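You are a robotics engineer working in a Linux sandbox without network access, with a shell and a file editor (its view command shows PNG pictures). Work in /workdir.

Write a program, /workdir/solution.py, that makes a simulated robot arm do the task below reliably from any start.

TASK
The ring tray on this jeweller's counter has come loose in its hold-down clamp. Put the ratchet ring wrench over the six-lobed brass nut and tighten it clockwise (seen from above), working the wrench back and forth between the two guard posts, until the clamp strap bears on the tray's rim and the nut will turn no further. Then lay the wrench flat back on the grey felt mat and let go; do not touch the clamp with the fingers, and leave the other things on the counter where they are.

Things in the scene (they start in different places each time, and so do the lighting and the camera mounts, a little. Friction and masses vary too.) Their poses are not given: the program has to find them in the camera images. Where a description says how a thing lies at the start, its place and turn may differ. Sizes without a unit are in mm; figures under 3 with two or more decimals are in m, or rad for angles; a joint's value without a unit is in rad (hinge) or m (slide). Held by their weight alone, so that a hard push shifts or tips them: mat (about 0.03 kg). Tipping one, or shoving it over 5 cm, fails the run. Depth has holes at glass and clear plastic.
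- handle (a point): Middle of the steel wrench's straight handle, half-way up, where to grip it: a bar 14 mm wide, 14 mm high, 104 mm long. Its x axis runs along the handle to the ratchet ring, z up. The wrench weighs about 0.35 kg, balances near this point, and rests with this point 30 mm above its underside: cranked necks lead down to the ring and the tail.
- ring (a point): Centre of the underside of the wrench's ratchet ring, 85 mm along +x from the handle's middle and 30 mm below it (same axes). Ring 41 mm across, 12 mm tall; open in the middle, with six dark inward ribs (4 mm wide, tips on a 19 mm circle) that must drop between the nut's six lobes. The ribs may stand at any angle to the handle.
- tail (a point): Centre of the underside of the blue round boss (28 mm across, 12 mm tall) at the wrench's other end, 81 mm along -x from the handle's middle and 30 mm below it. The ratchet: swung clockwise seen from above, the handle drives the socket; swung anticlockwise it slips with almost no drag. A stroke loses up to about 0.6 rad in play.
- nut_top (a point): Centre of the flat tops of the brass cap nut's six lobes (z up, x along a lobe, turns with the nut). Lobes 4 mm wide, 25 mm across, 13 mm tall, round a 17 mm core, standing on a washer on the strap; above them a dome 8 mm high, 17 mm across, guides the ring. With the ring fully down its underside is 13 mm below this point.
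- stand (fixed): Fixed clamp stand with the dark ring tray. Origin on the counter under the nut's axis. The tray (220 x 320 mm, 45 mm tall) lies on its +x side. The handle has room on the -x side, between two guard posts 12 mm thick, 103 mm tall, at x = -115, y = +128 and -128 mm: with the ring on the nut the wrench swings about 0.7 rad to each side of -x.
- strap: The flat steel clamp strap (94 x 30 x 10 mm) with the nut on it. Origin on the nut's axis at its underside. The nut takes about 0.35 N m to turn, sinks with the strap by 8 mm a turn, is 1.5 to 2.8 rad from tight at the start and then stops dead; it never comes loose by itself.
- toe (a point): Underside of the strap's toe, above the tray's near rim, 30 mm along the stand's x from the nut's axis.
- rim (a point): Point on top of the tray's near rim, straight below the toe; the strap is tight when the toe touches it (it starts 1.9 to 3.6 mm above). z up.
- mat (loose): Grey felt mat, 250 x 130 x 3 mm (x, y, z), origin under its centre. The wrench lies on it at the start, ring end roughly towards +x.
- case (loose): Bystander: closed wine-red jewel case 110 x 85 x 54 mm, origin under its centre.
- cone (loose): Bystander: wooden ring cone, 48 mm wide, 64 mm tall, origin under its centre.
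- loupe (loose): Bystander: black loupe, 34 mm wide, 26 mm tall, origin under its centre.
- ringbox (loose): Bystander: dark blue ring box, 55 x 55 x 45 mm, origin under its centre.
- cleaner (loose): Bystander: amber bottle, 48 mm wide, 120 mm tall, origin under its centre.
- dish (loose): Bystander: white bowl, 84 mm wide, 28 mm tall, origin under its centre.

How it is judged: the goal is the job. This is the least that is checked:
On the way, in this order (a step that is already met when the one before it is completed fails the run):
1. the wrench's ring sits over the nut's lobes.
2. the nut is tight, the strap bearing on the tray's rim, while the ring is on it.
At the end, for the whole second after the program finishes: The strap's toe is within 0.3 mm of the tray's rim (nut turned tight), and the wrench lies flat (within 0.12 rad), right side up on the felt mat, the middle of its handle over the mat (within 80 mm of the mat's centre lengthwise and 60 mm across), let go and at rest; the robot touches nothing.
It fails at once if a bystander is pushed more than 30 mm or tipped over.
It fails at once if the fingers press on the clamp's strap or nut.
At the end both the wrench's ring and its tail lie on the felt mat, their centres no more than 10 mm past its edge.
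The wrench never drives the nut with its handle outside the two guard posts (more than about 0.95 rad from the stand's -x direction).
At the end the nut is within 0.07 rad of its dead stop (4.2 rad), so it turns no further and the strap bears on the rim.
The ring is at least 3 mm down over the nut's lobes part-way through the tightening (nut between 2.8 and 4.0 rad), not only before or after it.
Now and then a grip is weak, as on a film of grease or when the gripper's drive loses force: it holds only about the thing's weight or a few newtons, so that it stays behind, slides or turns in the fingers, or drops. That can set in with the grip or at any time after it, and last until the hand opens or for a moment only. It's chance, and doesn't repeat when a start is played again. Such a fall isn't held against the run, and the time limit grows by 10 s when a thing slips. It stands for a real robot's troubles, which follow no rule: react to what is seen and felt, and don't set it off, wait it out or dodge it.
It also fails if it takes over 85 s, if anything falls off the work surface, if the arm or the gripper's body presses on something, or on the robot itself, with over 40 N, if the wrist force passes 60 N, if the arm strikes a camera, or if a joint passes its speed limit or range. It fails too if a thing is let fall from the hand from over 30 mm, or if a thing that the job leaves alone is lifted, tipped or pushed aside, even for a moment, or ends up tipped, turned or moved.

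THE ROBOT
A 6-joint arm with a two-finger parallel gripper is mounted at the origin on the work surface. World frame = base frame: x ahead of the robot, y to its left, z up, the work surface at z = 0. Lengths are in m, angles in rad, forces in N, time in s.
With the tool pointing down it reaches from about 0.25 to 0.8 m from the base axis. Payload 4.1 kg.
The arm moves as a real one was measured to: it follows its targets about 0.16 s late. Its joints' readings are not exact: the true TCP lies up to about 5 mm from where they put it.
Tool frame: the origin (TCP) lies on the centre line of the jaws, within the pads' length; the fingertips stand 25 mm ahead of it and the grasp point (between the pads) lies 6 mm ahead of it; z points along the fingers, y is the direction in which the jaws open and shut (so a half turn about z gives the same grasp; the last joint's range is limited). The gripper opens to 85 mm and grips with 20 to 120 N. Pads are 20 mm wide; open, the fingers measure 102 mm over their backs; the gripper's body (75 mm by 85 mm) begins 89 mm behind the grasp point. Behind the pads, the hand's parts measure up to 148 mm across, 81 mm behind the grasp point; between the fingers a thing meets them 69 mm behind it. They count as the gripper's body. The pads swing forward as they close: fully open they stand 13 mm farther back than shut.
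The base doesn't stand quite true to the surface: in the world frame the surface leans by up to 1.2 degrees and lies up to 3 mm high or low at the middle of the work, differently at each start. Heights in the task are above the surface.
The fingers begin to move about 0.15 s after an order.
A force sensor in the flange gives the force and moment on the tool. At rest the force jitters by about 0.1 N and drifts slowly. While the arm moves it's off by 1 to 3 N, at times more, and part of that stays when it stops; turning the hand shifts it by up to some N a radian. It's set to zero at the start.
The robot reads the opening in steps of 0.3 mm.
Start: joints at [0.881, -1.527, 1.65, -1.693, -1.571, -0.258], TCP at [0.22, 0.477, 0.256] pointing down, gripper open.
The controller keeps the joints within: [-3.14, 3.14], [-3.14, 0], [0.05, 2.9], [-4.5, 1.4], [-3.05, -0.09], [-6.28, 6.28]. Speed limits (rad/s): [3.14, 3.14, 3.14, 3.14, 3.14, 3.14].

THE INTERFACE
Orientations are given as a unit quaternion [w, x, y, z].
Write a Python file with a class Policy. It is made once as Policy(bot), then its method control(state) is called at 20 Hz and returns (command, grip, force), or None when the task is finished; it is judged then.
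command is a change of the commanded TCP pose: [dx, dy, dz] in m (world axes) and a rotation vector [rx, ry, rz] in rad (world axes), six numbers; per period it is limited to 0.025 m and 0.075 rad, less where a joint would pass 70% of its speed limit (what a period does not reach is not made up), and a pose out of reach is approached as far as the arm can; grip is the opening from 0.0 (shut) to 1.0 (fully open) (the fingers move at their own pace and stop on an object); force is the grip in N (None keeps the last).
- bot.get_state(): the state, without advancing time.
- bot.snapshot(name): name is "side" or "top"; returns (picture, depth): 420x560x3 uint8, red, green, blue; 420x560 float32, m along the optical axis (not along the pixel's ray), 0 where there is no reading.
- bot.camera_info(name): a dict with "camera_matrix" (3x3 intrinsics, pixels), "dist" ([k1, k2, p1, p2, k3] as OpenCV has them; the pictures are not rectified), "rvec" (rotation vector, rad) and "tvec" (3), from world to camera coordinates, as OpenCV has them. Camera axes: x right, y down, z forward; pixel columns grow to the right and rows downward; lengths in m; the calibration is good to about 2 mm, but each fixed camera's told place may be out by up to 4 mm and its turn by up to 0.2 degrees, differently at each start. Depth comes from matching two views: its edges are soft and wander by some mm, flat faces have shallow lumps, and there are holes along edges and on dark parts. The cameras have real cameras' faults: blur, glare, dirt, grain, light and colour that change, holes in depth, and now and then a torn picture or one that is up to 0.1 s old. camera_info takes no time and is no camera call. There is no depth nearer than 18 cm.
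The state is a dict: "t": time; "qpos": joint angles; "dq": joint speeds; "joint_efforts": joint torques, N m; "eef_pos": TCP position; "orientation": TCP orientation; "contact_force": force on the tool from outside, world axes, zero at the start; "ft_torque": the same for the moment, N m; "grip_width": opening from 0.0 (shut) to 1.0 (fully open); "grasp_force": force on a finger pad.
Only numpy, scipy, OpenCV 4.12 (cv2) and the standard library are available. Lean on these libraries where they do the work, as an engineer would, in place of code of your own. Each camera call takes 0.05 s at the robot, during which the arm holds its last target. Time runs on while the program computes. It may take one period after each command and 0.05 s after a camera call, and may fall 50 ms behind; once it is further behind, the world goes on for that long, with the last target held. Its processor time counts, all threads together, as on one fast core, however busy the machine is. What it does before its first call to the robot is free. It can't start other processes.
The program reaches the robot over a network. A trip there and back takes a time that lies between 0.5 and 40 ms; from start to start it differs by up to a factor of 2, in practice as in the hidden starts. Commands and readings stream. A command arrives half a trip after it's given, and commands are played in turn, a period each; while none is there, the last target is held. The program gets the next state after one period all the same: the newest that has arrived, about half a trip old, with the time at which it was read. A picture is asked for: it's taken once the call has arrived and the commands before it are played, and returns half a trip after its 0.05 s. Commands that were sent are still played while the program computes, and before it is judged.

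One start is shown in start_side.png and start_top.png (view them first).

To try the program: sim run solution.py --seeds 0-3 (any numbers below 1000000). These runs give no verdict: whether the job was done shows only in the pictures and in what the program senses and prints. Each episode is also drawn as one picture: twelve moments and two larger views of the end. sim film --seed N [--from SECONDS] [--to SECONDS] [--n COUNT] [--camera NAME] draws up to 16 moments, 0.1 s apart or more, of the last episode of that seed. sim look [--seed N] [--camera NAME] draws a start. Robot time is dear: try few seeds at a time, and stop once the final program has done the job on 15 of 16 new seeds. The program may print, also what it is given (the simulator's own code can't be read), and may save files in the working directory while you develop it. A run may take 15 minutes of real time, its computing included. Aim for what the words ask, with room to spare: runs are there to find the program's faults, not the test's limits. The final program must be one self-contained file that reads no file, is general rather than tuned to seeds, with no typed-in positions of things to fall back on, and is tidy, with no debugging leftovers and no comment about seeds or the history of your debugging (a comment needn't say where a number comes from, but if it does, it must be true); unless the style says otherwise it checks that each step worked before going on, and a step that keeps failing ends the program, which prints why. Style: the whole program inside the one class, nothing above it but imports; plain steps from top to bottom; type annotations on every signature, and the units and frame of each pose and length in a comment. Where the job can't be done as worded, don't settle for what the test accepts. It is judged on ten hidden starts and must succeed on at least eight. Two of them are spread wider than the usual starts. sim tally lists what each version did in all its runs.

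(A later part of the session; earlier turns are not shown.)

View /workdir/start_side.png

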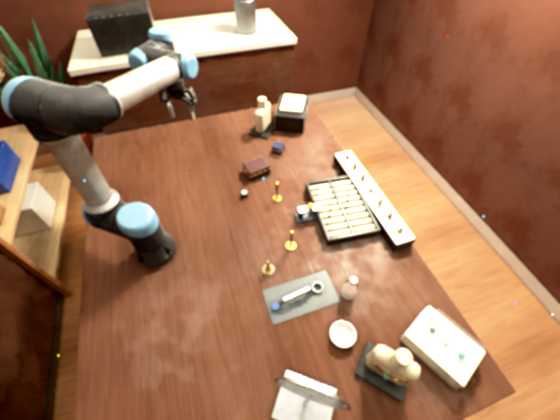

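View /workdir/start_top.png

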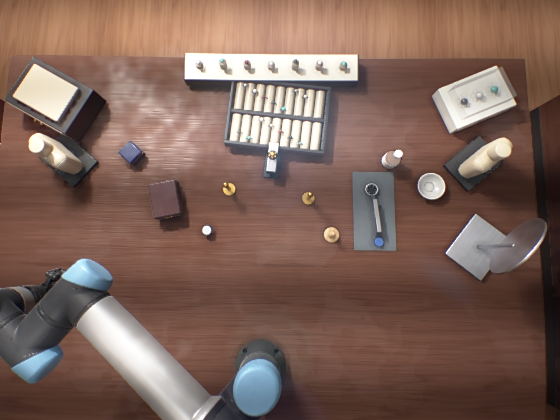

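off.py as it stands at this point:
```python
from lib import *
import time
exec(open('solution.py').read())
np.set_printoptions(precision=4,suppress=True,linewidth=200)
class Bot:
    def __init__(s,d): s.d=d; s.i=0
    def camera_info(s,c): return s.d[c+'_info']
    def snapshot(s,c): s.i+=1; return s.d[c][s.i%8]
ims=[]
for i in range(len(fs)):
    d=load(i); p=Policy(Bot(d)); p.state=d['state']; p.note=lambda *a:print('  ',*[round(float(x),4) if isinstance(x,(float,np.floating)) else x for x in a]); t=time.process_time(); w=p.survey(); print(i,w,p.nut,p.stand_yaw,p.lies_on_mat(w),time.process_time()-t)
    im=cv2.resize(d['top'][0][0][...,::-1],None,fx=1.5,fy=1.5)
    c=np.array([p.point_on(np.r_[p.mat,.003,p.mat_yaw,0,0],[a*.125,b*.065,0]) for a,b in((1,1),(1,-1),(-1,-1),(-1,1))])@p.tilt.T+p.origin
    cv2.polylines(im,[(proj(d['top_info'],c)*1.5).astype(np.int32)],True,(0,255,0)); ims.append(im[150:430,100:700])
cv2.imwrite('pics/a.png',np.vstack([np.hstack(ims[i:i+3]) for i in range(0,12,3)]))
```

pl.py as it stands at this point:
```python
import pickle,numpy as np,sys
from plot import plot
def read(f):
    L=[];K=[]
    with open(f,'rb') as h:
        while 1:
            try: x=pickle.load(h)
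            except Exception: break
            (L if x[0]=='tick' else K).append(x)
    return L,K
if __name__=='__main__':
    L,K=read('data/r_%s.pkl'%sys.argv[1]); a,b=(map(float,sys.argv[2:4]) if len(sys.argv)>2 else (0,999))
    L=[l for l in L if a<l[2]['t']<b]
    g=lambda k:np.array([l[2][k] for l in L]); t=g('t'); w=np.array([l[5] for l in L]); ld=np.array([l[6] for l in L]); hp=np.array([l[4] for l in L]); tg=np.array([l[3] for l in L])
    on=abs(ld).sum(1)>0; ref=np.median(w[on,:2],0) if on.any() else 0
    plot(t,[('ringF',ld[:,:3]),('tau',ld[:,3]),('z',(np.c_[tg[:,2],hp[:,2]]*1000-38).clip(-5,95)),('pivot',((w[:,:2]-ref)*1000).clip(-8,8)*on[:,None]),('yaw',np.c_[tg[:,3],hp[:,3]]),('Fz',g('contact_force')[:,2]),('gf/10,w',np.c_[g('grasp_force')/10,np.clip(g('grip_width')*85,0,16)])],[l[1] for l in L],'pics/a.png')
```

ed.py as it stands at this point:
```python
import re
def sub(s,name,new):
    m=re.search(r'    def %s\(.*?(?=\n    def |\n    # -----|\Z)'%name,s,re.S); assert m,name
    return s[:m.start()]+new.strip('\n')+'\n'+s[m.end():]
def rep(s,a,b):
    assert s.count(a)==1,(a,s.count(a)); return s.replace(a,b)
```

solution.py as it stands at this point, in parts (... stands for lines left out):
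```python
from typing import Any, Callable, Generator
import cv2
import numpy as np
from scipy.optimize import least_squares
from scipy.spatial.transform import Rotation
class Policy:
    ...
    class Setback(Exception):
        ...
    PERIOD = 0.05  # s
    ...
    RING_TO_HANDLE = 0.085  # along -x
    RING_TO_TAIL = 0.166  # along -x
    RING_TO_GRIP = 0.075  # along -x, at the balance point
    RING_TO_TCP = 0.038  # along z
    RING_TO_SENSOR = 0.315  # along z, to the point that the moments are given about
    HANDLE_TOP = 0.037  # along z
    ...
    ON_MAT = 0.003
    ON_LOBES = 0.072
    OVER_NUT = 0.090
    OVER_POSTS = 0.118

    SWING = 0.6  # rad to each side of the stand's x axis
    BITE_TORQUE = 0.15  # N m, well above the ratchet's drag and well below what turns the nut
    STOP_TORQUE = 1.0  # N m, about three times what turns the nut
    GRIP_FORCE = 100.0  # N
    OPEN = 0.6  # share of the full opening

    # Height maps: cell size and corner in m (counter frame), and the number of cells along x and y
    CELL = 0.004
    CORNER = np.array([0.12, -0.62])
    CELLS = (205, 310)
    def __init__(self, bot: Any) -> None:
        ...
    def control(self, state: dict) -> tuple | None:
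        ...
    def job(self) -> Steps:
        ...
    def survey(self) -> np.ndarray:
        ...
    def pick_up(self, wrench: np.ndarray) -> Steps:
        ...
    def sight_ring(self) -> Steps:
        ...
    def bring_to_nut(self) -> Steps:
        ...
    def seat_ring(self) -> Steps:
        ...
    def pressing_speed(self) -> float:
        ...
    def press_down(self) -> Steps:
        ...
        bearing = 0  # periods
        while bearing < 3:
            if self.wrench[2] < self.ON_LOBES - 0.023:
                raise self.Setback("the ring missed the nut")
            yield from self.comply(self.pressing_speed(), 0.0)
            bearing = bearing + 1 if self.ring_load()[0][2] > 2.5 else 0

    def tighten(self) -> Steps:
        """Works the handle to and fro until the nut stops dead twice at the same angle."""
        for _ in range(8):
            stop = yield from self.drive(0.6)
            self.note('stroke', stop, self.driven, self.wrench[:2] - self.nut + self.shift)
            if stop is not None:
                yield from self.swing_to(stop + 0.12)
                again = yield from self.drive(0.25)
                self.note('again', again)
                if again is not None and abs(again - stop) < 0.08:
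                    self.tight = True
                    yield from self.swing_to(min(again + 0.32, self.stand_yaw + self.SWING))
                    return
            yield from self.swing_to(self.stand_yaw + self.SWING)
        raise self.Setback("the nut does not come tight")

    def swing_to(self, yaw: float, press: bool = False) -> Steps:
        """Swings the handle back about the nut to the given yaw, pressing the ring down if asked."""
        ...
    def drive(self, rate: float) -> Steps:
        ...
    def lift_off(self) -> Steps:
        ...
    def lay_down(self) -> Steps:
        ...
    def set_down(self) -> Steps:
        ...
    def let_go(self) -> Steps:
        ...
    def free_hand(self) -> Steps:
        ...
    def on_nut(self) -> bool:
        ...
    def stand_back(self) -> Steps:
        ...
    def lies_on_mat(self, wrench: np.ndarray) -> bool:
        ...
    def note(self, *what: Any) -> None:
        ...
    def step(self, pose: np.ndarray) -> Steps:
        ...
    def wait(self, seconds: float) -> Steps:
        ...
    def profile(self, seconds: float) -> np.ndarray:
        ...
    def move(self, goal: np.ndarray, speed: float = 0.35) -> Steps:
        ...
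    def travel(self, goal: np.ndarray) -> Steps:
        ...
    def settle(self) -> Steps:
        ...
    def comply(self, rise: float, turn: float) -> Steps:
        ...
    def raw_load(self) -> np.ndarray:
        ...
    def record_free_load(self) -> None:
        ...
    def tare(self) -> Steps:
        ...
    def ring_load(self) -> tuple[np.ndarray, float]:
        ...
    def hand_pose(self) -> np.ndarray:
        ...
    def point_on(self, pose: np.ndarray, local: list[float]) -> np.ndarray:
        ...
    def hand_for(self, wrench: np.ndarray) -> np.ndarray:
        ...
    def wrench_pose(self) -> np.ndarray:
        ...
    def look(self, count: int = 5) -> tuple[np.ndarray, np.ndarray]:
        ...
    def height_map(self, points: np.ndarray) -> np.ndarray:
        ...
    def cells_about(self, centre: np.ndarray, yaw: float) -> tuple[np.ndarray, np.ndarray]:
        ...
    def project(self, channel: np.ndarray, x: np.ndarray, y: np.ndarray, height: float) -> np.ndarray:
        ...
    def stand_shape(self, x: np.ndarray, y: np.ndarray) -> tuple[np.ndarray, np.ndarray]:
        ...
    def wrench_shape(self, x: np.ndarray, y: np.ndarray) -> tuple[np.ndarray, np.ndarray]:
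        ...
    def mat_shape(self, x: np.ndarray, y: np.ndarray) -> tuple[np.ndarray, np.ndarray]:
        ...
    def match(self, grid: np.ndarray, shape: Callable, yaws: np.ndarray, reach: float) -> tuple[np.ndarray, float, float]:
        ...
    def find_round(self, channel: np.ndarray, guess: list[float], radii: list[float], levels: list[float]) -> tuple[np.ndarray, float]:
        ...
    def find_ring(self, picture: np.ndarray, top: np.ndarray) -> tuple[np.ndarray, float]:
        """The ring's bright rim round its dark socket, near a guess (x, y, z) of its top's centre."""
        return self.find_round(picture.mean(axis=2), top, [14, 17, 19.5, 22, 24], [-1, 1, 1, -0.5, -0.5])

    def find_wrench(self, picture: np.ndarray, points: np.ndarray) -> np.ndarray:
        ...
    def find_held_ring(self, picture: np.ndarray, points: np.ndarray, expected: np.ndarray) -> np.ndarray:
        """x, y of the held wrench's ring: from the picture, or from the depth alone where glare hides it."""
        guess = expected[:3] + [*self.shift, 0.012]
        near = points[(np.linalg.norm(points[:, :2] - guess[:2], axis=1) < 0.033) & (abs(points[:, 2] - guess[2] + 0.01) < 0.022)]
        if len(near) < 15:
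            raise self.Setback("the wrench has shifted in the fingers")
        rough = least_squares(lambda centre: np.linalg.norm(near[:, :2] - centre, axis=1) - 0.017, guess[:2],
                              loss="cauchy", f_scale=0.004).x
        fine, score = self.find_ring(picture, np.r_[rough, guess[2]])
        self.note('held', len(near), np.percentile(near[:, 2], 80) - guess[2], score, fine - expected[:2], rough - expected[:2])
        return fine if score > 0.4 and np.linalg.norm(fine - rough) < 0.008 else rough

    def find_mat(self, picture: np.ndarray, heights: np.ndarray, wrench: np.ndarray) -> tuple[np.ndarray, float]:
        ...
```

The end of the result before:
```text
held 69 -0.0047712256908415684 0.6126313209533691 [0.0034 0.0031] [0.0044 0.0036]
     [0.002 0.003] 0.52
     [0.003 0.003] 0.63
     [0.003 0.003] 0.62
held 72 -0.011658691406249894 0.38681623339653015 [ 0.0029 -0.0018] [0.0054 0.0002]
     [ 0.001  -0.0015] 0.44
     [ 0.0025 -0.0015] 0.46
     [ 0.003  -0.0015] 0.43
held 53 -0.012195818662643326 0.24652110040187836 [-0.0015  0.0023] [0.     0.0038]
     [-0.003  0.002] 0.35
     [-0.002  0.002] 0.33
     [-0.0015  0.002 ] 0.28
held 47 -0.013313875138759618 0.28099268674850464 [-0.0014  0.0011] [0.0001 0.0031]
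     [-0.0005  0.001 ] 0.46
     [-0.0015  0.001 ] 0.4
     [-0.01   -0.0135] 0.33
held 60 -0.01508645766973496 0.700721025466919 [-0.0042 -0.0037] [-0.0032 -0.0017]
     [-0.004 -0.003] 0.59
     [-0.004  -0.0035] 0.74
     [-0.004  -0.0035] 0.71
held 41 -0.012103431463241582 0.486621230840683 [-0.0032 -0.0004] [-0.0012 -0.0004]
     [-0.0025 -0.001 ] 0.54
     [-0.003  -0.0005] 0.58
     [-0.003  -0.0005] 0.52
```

```bash
cd /workdir; sed -i 's/\[14, 17, 19.5, 22, 24\], \[-1, 1, 1, -0.5, -0.5\]/[15, 17.5, 20, 22], [-1, 1, 1, -1]/; s/score > 0.4 and/score > 0.33 and/' solution.py; python3 off.py | grep -B0 -E "option" | head -24; cat solution.py dbg.py > t.py; sim run t.py --seeds 0,1,2,11
```

```text
   option 0.004 0.0392 -0.0002 0.8432 0.9701 0.1667
   option 0.004 0.0392 0.0002 0.2165 0.7578 0.1587
--
   option 0.0041 0.0415 -0.0225 0.8442 0.9742 0.1666
   option 0.0041 0.0415 0.0225 0.4125 0.8876 0.1528
--
   option 0.0043 0.0408 -0.0214 0.8432 0.978 0.1654
   option 0.0043 0.0408 0.0214 0.3068 0.5962 0.1543
--
   option 0.0046 0.0399 0.0548 0.8813 0.9707 0.1661
   option 0.0046 0.0399 -0.0548 0.1321 0.5551 0.1759
--
   option 0.0044 0.0405 -0.0115 0.8001 0.9656 0.1651
   option 0.0044 0.0405 0.0115 0.2536 0.6757 0.1544
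--
   option 0.0049 0.0404 0.0344 0.8704 0.9717 0.1659
   option 0.0049 0.0404 -0.0344 0.2293 0.5649 0.1572
--
   option 0.0043 0.0411 -0.0106 0.8717 0.9695 0.1658
   option 0.0043 0.0411 0.0106 0.415 0.764 0.1489
--
   option 0.0051 0.0415 -0.0131 0.8173 0.5959 0.1614
   option 0.0051 0.0415 0.0131 0.4205 0.5061 0.1483
--
seed 0: stopped at 85.00 s: out of time (85.0 s, 1.48 s of it while the program computed)
  peaks (forces smoothed over 0.04 s; joint_speed as a share of its limit): {'wrist_N': 21.09, 'joint_speed': 0.5}
  printed:
    log /workdir/data/r_77315.pkl
    0.0 option 0.0044 0.0401 0.0527 0.8825 0.9707 0.1661
    0.0 option 0.0044 0.0401 -0.0527 0.1325 0.5554 0.1755
    0.0 mat [0.44 0.4 ] 3.0066 0.3746 -0.0065 0.076
    9.3 held 68 -0.0026 0.8038 [0.0036 0.004 ] [0.0026 0.0035]
    11.3 held 66 -0.0132 0.6556 [ 0.0034 -0.0011] [ 0.0034 -0.0001]
    11.3 sight [0.0008 0.0015 0.0037] [-0.0001 -0.      0.0001  0.    ] prior 0.0005
    21.7 seated [0.5231 0.0765 0.0595 0.8    0.     0.    ] [-0.0011  0.0004]
    23.9 stroke None 0.78 [-0.0002  0.0006]
    27.2 stroke None 1.44 [-0.      0.0005]
    30.3 stroke -0.0625 1.86 [-0.0001  0.0001]
    32.5 again None
    35.0 stroke 0.2976 2.1475 [0.0001 0.0001]
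    37.5 again -0.054
    39.7 stroke 0.2976 2.4725 [ 0.0001 -0.0001]
    42.2 again -0.0539
    44.4 stroke 0.2976 2.8275 [ 0.0002 -0.0001]
    47.0 again -0.0664
    49.1 stroke 0.2976 3.165 [ 0.0002 -0.0001]
    51.7 again -0.0664
    53.9 stroke 0.2976 3.5325 [ 0.0002 -0.0001]
    56.5 again -0.0664
    Setback at 57.5 s: the nut does not come tight
    63.2 laid [ 0.5235  0.3871  0.0015 -0.135   0.      0.    ]
    65.9 option 0.0058 0.0398 -0.0499 0.8458 0.9406 0.1641
    65.9 option 0.0058 0.0398 0.0499 0.1989 0.6054 0.1568
    73.4 held 43 -0.0132 0.7381 [-0.0012  0.0026] [0.0003 0.0036]
    75.5 held 56 -0.0038 0.8105 [-0.0006 -0.0002] [-0.0016  0.0003]
    75.5 sight [ 0.0006  0.0012 -0.0021] [ 0.0003 -0.     -0.0003  0.    ] prior 0.0001
    83.3 seated [0.5235 0.0763 0.0569 0.8    0.     0.    ] [-0.0008  0.    ]
    84.6 stroke 0.2976 3.9 [-0.0002  0.    ]
seed 1: stopped at 85.00 s: out of time (85.0 s, 1.55 s of it while the program computed)
  peaks (forces smoothed over 0.04 s; joint_speed as a share of its limit): {'wrist_N': 23.92, 'joint_speed': 0.63}
  printed:
    log /workdir/data/r_32378.pkl
    0.0 option 0.0043 0.0406 -0.0224 0.8439 0.9781 0.1654
    0.0 option 0.0043 0.0406 0.0224 0.3064 0.6 0.1543
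    0.0 mat [ 0.488 -0.22 ] 3.2656 0.3388 -0.0215 0.0532
    10.2 held 60 -0.0118 0.6122 [-0.0077  0.0035] [-0.0067  0.002 ]
    12.2 held 64 -0.014 0.4026 [-0.0085  0.0082] [-0.008   0.0077]
    12.2 sight [-0.0056  0.0058 -0.0034] [-0.0004 -0.      0.0004 -0.    ] prior -0.0038
    20.2 seated [0.5262 0.0854 0.059  0.6    0.     0.    ] [0.0001 0.0007]
    22.4 stroke None 0.78 [0.0009 0.001 ]
    25.8 stroke None 1.44 [0.0011 0.0011]
    29.1 stroke None 2.1 [0.0011 0.0011]
    32.2 stroke -0.2623 2.52 [0.0009 0.0007]
    34.4 again None
    36.9 stroke 0.0977 2.795 [0.0009 0.0007]
    39.5 again -0.2662
    41.6 stroke 0.0977 3.1325 [0.0009 0.0006]
    44.2 again -0.2662
    46.4 stroke 0.0978 3.47 [0.0009 0.0006]
    49.0 again -0.2662
    51.1 stroke 0.0978 3.8075 [0.0009 0.0006]
    53.8 again -0.2787
    Setback at 54.8 s: the nut does not come tight
    60.3 laid [ 0.5779 -0.2153  0.0015  0.124   0.      0.    ]
    62.8 option 0.0049 0.0406 -0.0137 0.842 0.9787 0.1652
    62.8 option 0.0049 0.0406 0.0137 0.2759 0.665 0.152
    69.7 held 62 -0.0127 0.5634 [-0.0035  0.0071] [-0.003   0.0056]
    71.7 held 70 -0.0094 0.2913 [-0.0043  0.0045] [-0.0048  0.005 ]
    71.7 sight [-0.0053  0.006   0.0016] [-0.0006 -0.      0.0006  0.    ] prior -0.0003
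    80.3 seated [0.5256 0.0854 0.0551 0.6    0.     0.    ] [-0.0002  0.0009]
    81.6 stroke 0.0977 4.1875 [0.0006 0.001 ]
    84.2 again -0.2662
seed 2: stopped at 85.00 s: out of time (85.0 s, 1.26 s of it while the program computed)
  peaks (forces smoothed over 0.04 s; joint_speed as a share of its limit): {'wrist_N': 29.29, 'joint_speed': 0.56}
  printed:
    log /workdir/data/r_12767.pkl
    0.0 option 0.0038 0.039 -0.0061 0.8434 0.9682 0.1667
    0.0 option 0.0038 0.039 0.0061 0.2307 0.7741 0.1586
    0.0 mat [ 0.488 -0.224] 3.0269 0.3465 -0.0068 0.1082
    9.6 held 80 -0.0082 0.8245 [0.0055 0.0018] [0.004  0.0008]
    11.7 held 58 -0.0131 0.7886 [ 0.0051 -0.002 ] [ 0.0041 -0.001 ]
    11.7 sight [ 0.0033 -0.0001  0.0028] [-0.0002 -0.      0.0002  0.    ] prior 0.0033
    19.9 seated [0.532  0.0302 0.0591 0.44   0.     0.    ] [-0.0007  0.0007]
    22.1 stroke None 0.72 [-0.0001  0.001 ]
    25.4 stroke None 1.38 [0.0001 0.001 ]
    28.5 stroke -0.4224 1.8 [-0.0001  0.0007]
    30.7 again None
    33.2 stroke -0.0624 2.1175 [-0.      0.0006]
    35.7 again -0.4139
    37.9 stroke -0.0623 2.4725 [-0.0001  0.0005]
    40.5 again -0.4263
    42.6 stroke -0.0623 2.84 [-0.      0.0005]
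    45.2 again -0.4138
    47.3 stroke -0.0623 3.195 [-0.0001  0.0004]
    49.9 again -0.4138
    52.0 stroke -0.0623 3.55 [-0.0001  0.0004]
    54.6 again -0.4138
    Setback at 55.6 s: the nut does not come tight
    60.9 laid [ 0.5691 -0.2336  0.001  -0.1147  0.      0.    ]
    63.3 option 0.0059 0.0386 0.0058 0.8339 0.9719 0.1669
    63.3 option 0.0059 0.0386 -0.0058 0.3471 0.6848 0.1542
    70.4 held 51 -0.0151 0.7933 [ 0.003  -0.0002] [0.0035 0.0003]
    72.4 held 54 -0.0044 0.8371 [0.0034 0.0003] [ 0.0019 -0.0017]
    72.4 sight [0.003  0.0001 0.0003] [ 0.0002 -0.     -0.0002  0.    ] prior 0.0004
    80.2 seated [0.5321 0.0303 0.0564 0.44   0.     0.    ] [-0.001   0.0009]
    81.5 stroke -0.0623 3.905 [-0.0004  0.0008]
    84.1 again -0.4138
seed 11: stopped at 85.00 s: out of time (85.0 s, 1.52 s of it while the program computed)
  peaks (forces smoothed over 0.04 s; joint_speed as a share of its limit): {'wrist_N': 23.56, 'joint_speed': 0.48}
  printed:
    log /workdir/data/r_9749.pkl
    0.0 option 0.004 0.0399 -0.0197 0.7889 0.8906 0.1654
    0.0 option 0.004 0.0399 0.0197 0.2804 0.9449 0.1615
    0.0 mat [ 0.54  -0.316] 0.1409 0.3597 -0.0088 0.021
    9.7 held 68 -0.0036 0.66 [-0.0016 -0.0076] [-0.0021 -0.0061]
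    11.7 held 77 -0.0038 0.5476 [-0.001  0.005] [-0.001   0.0045]
    11.7 sight [-0.0081 -0.0013  0.0093] [ 0.0003  0.     -0.0003 -0.    ] prior 0.0081
    19.4 seated [0.4911 0.0412 0.0586 0.48   0.     0.    ] [-0.001   0.0004]
    21.6 stroke None 0.69 [-0.0002  0.0004]
    25.0 stroke None 1.35 [-0.0001  0.0004]
    28.4 stroke None 2.01 [-0.0001  0.0004]
    30.8 stroke -0.0224 2.16 [-0.0003  0.0001]
    33.4 again -0.3739
    35.5 stroke -0.0223 2.485 [-0.0002 -0.    ]
    38.0 again -0.3738
    40.2 stroke -0.0224 2.81 [-0.0002 -0.0001]
    42.8 again -0.3864
    45.0 stroke -0.0223 3.1475 [-0.0003 -0.0001]
    47.5 again -0.3738
    49.6 stroke -0.0223 3.4725 [-0.0003 -0.    ]
    52.2 again -0.3863
    Setback at 53.3 s: the nut does not come tight
    59.0 laid [ 0.6322 -0.3028  0.001   0.1409  0.      0.    ]
    61.7 option 0.0054 0.0391 -0.0093 0.8554 0.8243 0.1654
    61.7 option 0.0054 0.0391 0.0093 0.3173 0.961 0.1644
    69.1 held 56 -0.0088 0.4556 [-0.0068 -0.0014] [-0.0063 -0.0024]
    71.1 held 57 -0.0026 0.7436 [-0.0072 -0.0017] [-0.0067  0.0008]
    71.1 sight [-0.0071 -0.0015  0.0002] [-0.0002  0.      0.0002 -0.    ] prior -0.0009
    79.3 seated [0.4905 0.0414 0.0561 0.48   0.     0.    ] [-0.0006  0.0004]
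    80.7 stroke -0.0225 3.84 [-0. -0.]
    83.2 again -0.374
seed 0 drawn, picture: /workdir/pics/film_20_0.png
seed 1 drawn, picture: /workdir/pics/film_20_1.png
seed 2 drawn, picture: /workdir/pics/film_20_2.png
seed 11 drawn, picture: /workdir/pics/film_20_11.png
4 run
```

```bash
cd /workdir; python3 pl.py 77315 12 43
```

View /workdir/pics/a.png

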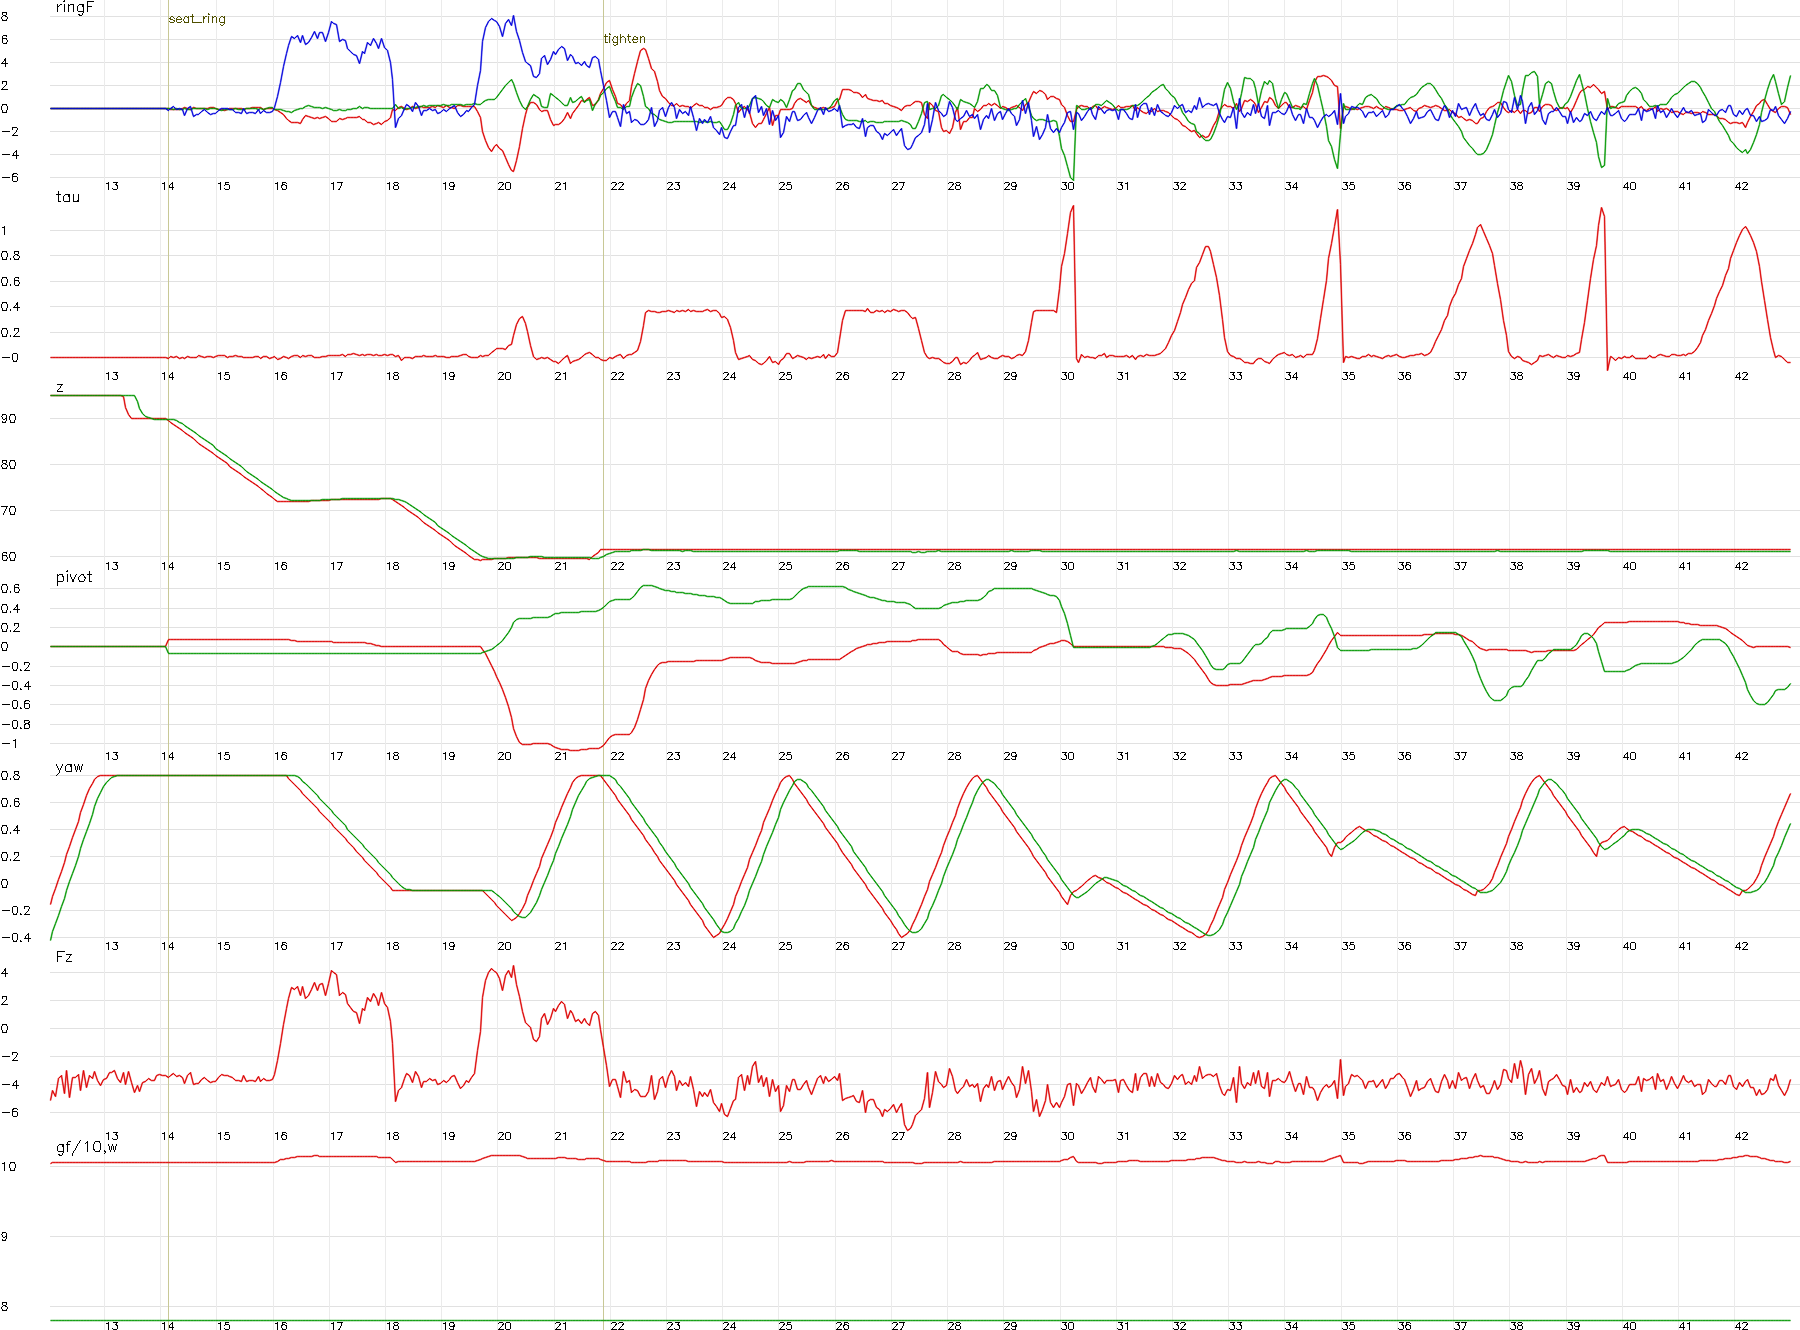

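```bash
cd /workdir; cat > e1.py <<'E'
from ed import *
s=open('solution.py').read()
s=sub(s,'tighten','''
    def tighten(self) -> Steps:
        """Works the handle to and fro until the nut stops, then makes sure with a slow, harder push."""
        for _ in range(8):
            stopped = yield from self.drive(0.5, self.STOP_TORQUE)
            self.note('stroke', stopped, self.driven, self.wrench[:2] - self.nut + self.shift)
            if stopped and (yield from self.drive(0.15, self.PROOF_TORQUE)):
                self.tight = True
                yield from self.swing_to(min(self.wrench[3] + 0.3, self.stand_yaw + self.SWING))
                return
            yield from self.swing_to(self.stand_yaw + self.SWING)
        raise self.Setback("the nut does not come tight")
''')
s=sub(s,'drive','''
    def drive(self, rate: float, limit: float) -> Steps:
        """Swings clockwise at `rate` rad/s. Returns whether the torque reached `limit` before the stroke's end."""
        greatest = 0.0  # N m
        while self.wrench[3] > self.stand_yaw - self.SWING:
            greatest = max(greatest, self.ring_load()[1])
            if greatest > limit:
                relieved = self.hand_pose()[3] + 0.02  # rad; the arm lags, so the target has run ahead
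                for _ in range(7):
                    yield from self.comply(0.0, min(relieved - self.wrench[3], 0.065) / self.PERIOD)
                return True
            if greatest > 0.15:
                self.driven += rate * self.PERIOD
            yield from self.comply(0.0, -rate)
        if greatest < self.BITE_TORQUE:
            raise self.Setback("the wrench swings without turning the nut")
        return False
''')
s=rep(s,"    STOP_TORQUE = 1.0  # N m, about three times what turns the nut\n","    STOP_TORQUE = 0.6  # N m, clearly more than turns the nut\n    PROOF_TORQUE = 0.85  # N m; the ratchet skips a tooth at about 1.2\n")
open('solution.py','w').write(s)
E
python3 e1.py
cat > inj.py <<'E'

_B2=Policy
class Policy(_B2):
    _t0=None; _done=False
    def control(s,st):
        r=super().control(st)
        if r is None or s._done: return r
        g=s.steps.gi_yieldfrom; name=g.gi_code.co_name if g else ''
        if s._t0 is None and name==PHASE: s._t0=st['t']
        if s._t0 is not None and st['t']>s._t0+DELAY:
            if r[1]>0: s._done=True; return r
            if st['t']<s._t0+DELAY+DUR: return r[0],WIDTH,r[2]
        return r
E
mk(){ (cat solution.py dbg.py; echo "PHASE='$2';DELAY=$3;DUR=$4;WIDTH=$5"; cat inj.py) > $1; }; declare -f mk > mk.sh
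mk t1.py tighten 1.5 9 0.19; mk t2.py sight_ring 1.6 0.5 0.19
sim run t1.py --seeds 2,5; sim run t2.py --seeds 3
```

```text
seed 2: ran (52.08 s, 2.1 s of it while the program computed)
  peaks (forces smoothed over 0.04 s; joint_speed as a share of its limit): {'wrist_N': 24.12, 'joint_speed': 0.56}
  printed:
    log /workdir/data/r_12767.pkl
    0.0 option 0.0038 0.039 -0.0061 0.8434 0.9682 0.1667
    0.0 option 0.0038 0.039 0.0061 0.2307 0.7741 0.1586
    0.0 mat [ 0.488 -0.224] 3.0269 0.3465 -0.0068 0.1082
    10.0 held 71 -0.0019 0.8243 [0.0053 0.002 ] [0.0048 0.    ]
    12.1 held 49 -0.0156 0.7762 [ 0.0053 -0.0021] [ 0.0043 -0.0016]
    12.1 sight [ 0.0031 -0.0001  0.003 ] [ 0. -0. -0.  0.] prior 0.003
    20.3 seated [0.5322 0.0303 0.059  0.44   0.     0.    ] [-0.0007  0.0007]
    Setback at 22.2 s: the grip has gone weak
    24.2 option 0.0085 0.0749 -0.3472 0.5598 0.9564 0.1529
    24.2 option 0.0085 0.0749 0.3472 0.28 0.4204 0.1619
    32.3 seated [0.5283 0.0306 0.0632 0.44   0.     0.    ] [-0.0047  0.0011]
    34.9 stroke False 1.075 [-0.0039  0.0016]
    38.6 stroke False 1.775 [-0.0037  0.0016]
    41.3 stroke True 1.875 [-0.0037  0.0004]
    47.6 laid [ 0.5694 -0.2337  0.0082 -0.1147  0.      0.    ]
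    50.0 option 0.0053 0.0402 0.0098 0.8624 0.9642 0.1664
    50.0 option 0.0053 0.0402 -0.0098 0.2741 0.7595 0.1822
    Done at 50.0 s: the nut is tight and the wrench is on the mat
seed 5: ran (56.07 s, 1.96 s of it while the program computed)
  peaks (forces smoothed over 0.04 s; joint_speed as a share of its limit): {'wrist_N': 20.3, 'joint_speed': 0.45}
  printed:
    log /workdir/data/r_96166.pkl
    0.0 option 0.005 0.0413 -0.0118 0.8191 0.5962 0.1614
    0.0 option 0.005 0.0413 0.0118 0.4189 0.5063 0.1488
    0.0 mat [0.524 0.328] -0.0963 0.3851 -0.0261 0.0454
    8.0 held 51 -0.0082 0.6195 [-0.0033 -0.0005] [-0.0028 -0.    ]
    10.1 held 72 -0.0056 0.7712 [-0.0021  0.0009] [-0.0021 -0.0001]
    10.1 sight [-0.0034  0.0002  0.001 ] [ 0.0006  0.     -0.0006 -0.    ] prior 0.0033
    18.6 seated [ 0.5349 -0.0402  0.0602  0.68    0.      0.    ] [-0.0005  0.001 ]
    Setback at 20.5 s: the grip has gone weak
    22.5 option 0.0095 0.0736 -0.3714 0.6885 0.9561 0.1522
    22.5 option 0.0095 0.0736 0.3714 0.3993 0.3837 0.1615
    31.1 seated [ 0.5311 -0.0409  0.0638  0.68    0.      0.    ] [-0.0044  0.0003]
    33.7 stroke False 1.175 [-0.0037  0.0008]
    37.5 stroke False 1.875 [-0.0036  0.0009]
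    41.2 stroke False 2.575 [-0.0036  0.0009]
    44.6 stroke True 2.925 [-0.0034  0.0003]
    51.4 laid [ 0.612   0.3196  0.0062 -0.0963  0.      0.    ]
    54.0 option 0.0049 0.04 -0.0005 0.812 0.7413 0.1633
    54.0 option 0.0049 0.04 0.0005 0.2068 0.4419 0.1551
    Done at 54.0 s: the nut is tight and the wrench is on the mat
seed 2 drawn, picture: /workdir/pics/film_22_2.png
seed 5 drawn, picture: /workdir/pics/film_22_5.png
2 run
seed 3: ran (53.02 s, 2.12 s of it while the program computed)
  peaks (forces smoothed over 0.04 s; joint_speed as a share of its limit): {'wrist_N': 21.52, 'joint_speed': 0.59}
  printed:
    log /workdir/data/r_94754.pkl
    0.0 option 0.0042 0.0413 -0.0339 0.8421 0.9739 0.167
    0.0 option 0.0042 0.0413 0.0339 0.4059 0.8976 0.1537
    0.0 mat [ 0.488 -0.2  ] 3.1527 0.3387 -0.0075 0.1083
    Setback at 8.6 s: the grip has gone weak
    Setback at 9.2 s: the wrench is not in the fingers
    11.0 option 0.0051 0.0391 0.0139 0.8611 0.9616 0.1661
    11.0 option 0.0051 0.0391 -0.0139 0.4345 0.4497 0.1901
    17.5 held 52 -0.0096 0.869 [ 0.0006 -0.0016] [-0.0004 -0.0036]
    19.5 held 55 -0.0127 0.8365 [-0.0008 -0.0047] [-0.0023 -0.0027]
    19.5 sight [-0.0017 -0.0031  0.0022] [-0.0007  0.      0.0007  0.    ] prior 0.0029
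    28.2 seated [0.5737 0.0708 0.0633 0.56   0.     0.    ] [-0.0006  0.0016]
    30.8 stroke False 0.8 [0.0006 0.0017]
    34.6 stroke False 1.475 [0.0008 0.0017]
    38.3 stroke False 2.15 [0.0008 0.0017]
    41.7 stroke True 2.5 [0.0007 0.0015]
    48.4 laid [ 0.5747 -0.1959  0.0035  0.0111  0.      0.    ]
    50.8 option 0.0046 0.0423 0.0182 0.8624 0.9761 0.1665
    50.8 option 0.0046 0.0423 -0.0182 0.3097 0.83 0.1843
    Done at 50.8 s: the nut is tight and the wrench is on the mat
seed 3 drawn, picture: /workdir/pics/film_23_3.png
1 run
```

```bash
cd /workdir; python3 pl.py 12767 21 48; cat > looks.py <<'E'
from pl import *
import cv2
out=[]
for a in sys.argv[1:]:
    f,i=a.split(':'); L,K=read('data/r_%s.pkl'%f)
    out.append(cv2.resize(K[int(i)][2][100:300,110:430,::-1],None,fx=2,fy=2,interpolation=cv2.INTER_CUBIC))
while len(out)%3: out.append(out[0]*0)
cv2.imwrite('pics/b.png',np.vstack([np.hstack(out[i:i+3]) for i in range(0,len(out),3)]))
E
python3 looks.py 12767:3 96166:3 94754:1 12767:-1 96166:-1 94754:-1
```

View /workdir/pics/a.png

View /workdir/pics/b.png

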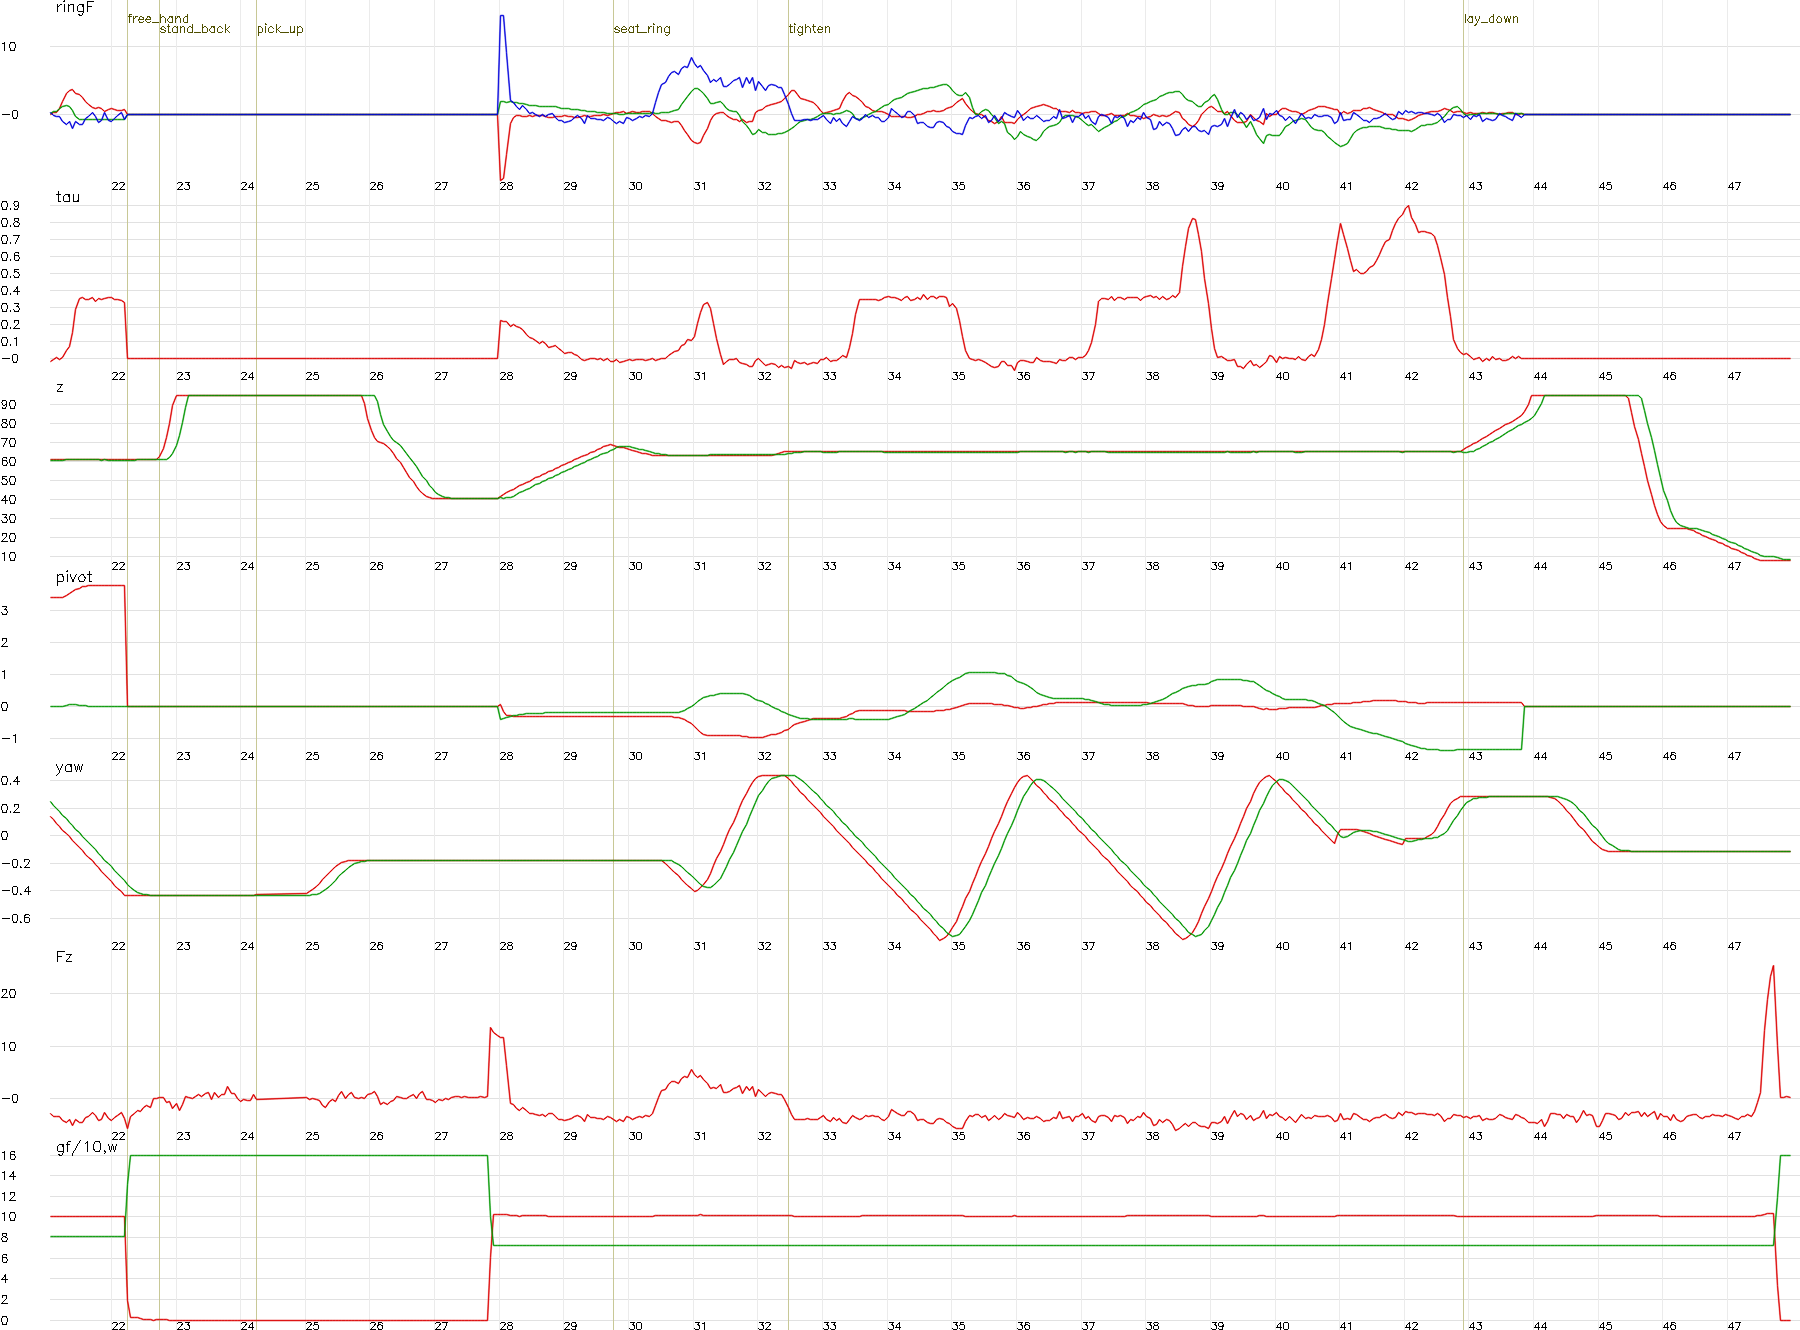

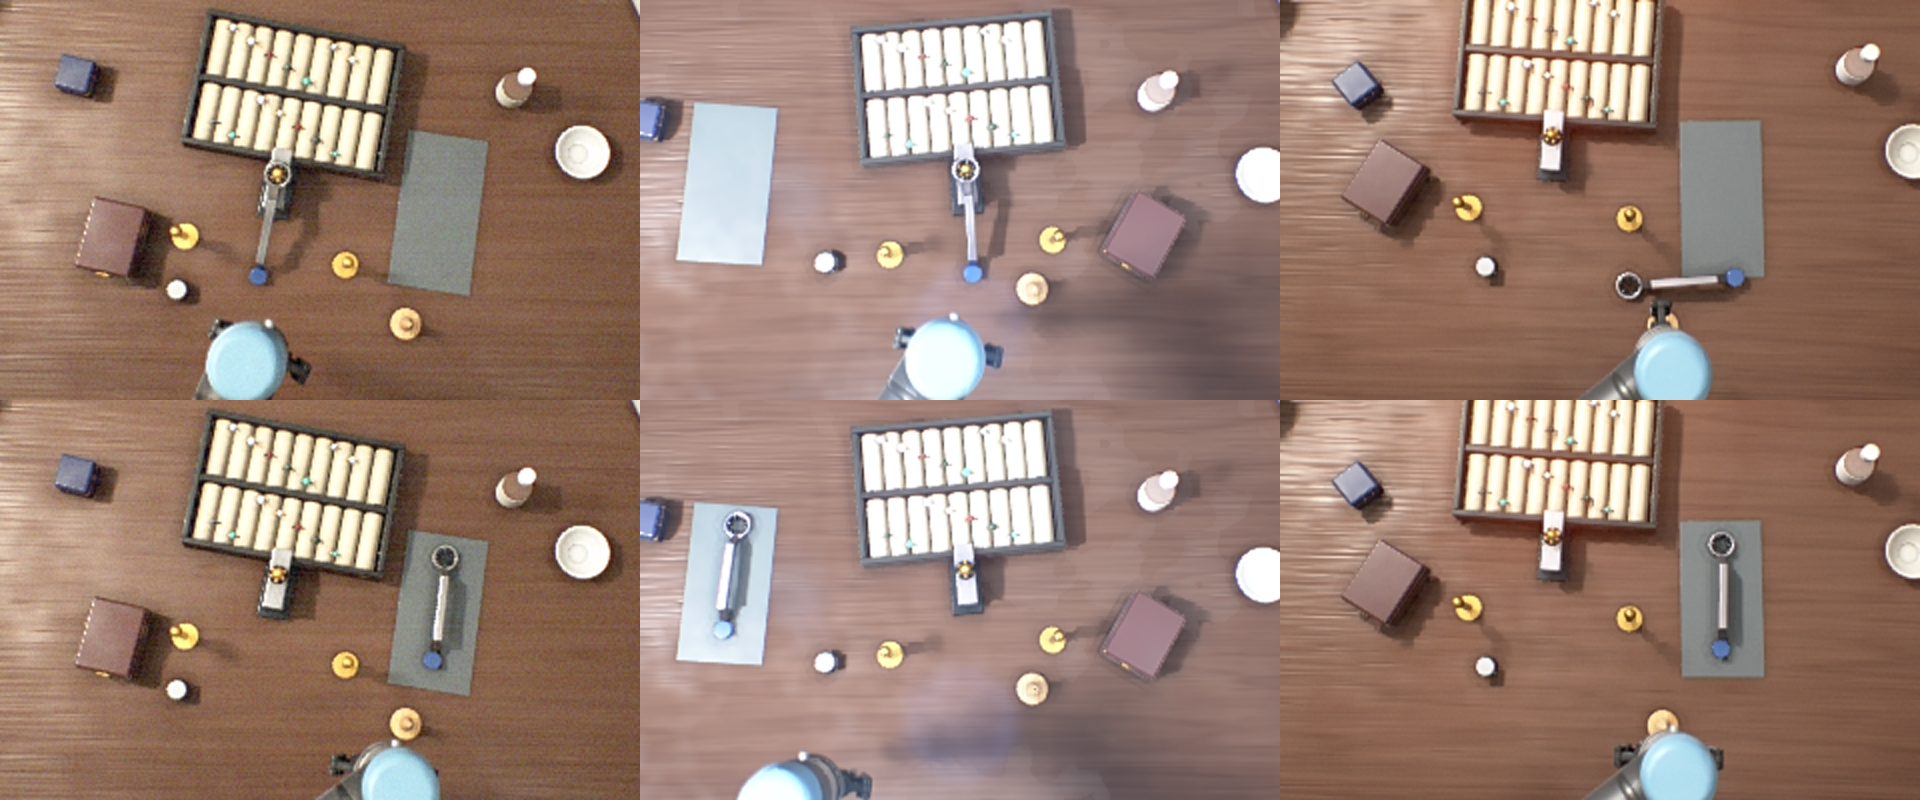

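```bash
cd /workdir; sim tally
```

```text
version 1, grab.py: 12 runs, on seeds 0-11; peak wrist force 0 N, highest fall 0 mm, largest shift of a thing to be left alone 0 mm
version 2, exp.py: 2 runs, on seeds 0,4; peak wrist force 68 N, highest fall 0 mm, largest shift of a thing to be left alone 0 mm
version 3, t.py: 2 runs, on seeds 0,4; peak wrist force 25 N, highest fall 0 mm, largest shift of a thing to be left alone 0 mm
version 4, t.py: 4 runs, on seeds 0-2,11; peak wrist force 29 N, highest fall 0 mm, largest shift of a thing to be left alone 0 mm
version 5, t1.py: 2 runs, on seeds 2,5; peak wrist force 24 N, highest fall 2 mm, largest shift of a thing to be left alone 0 mm
version 6, t2.py: 1 runs, on seeds 3; peak wrist force 22 N, highest fall 93 mm, largest shift of a thing to be left alone 0 mm
The program as it stands hasn't run.
```

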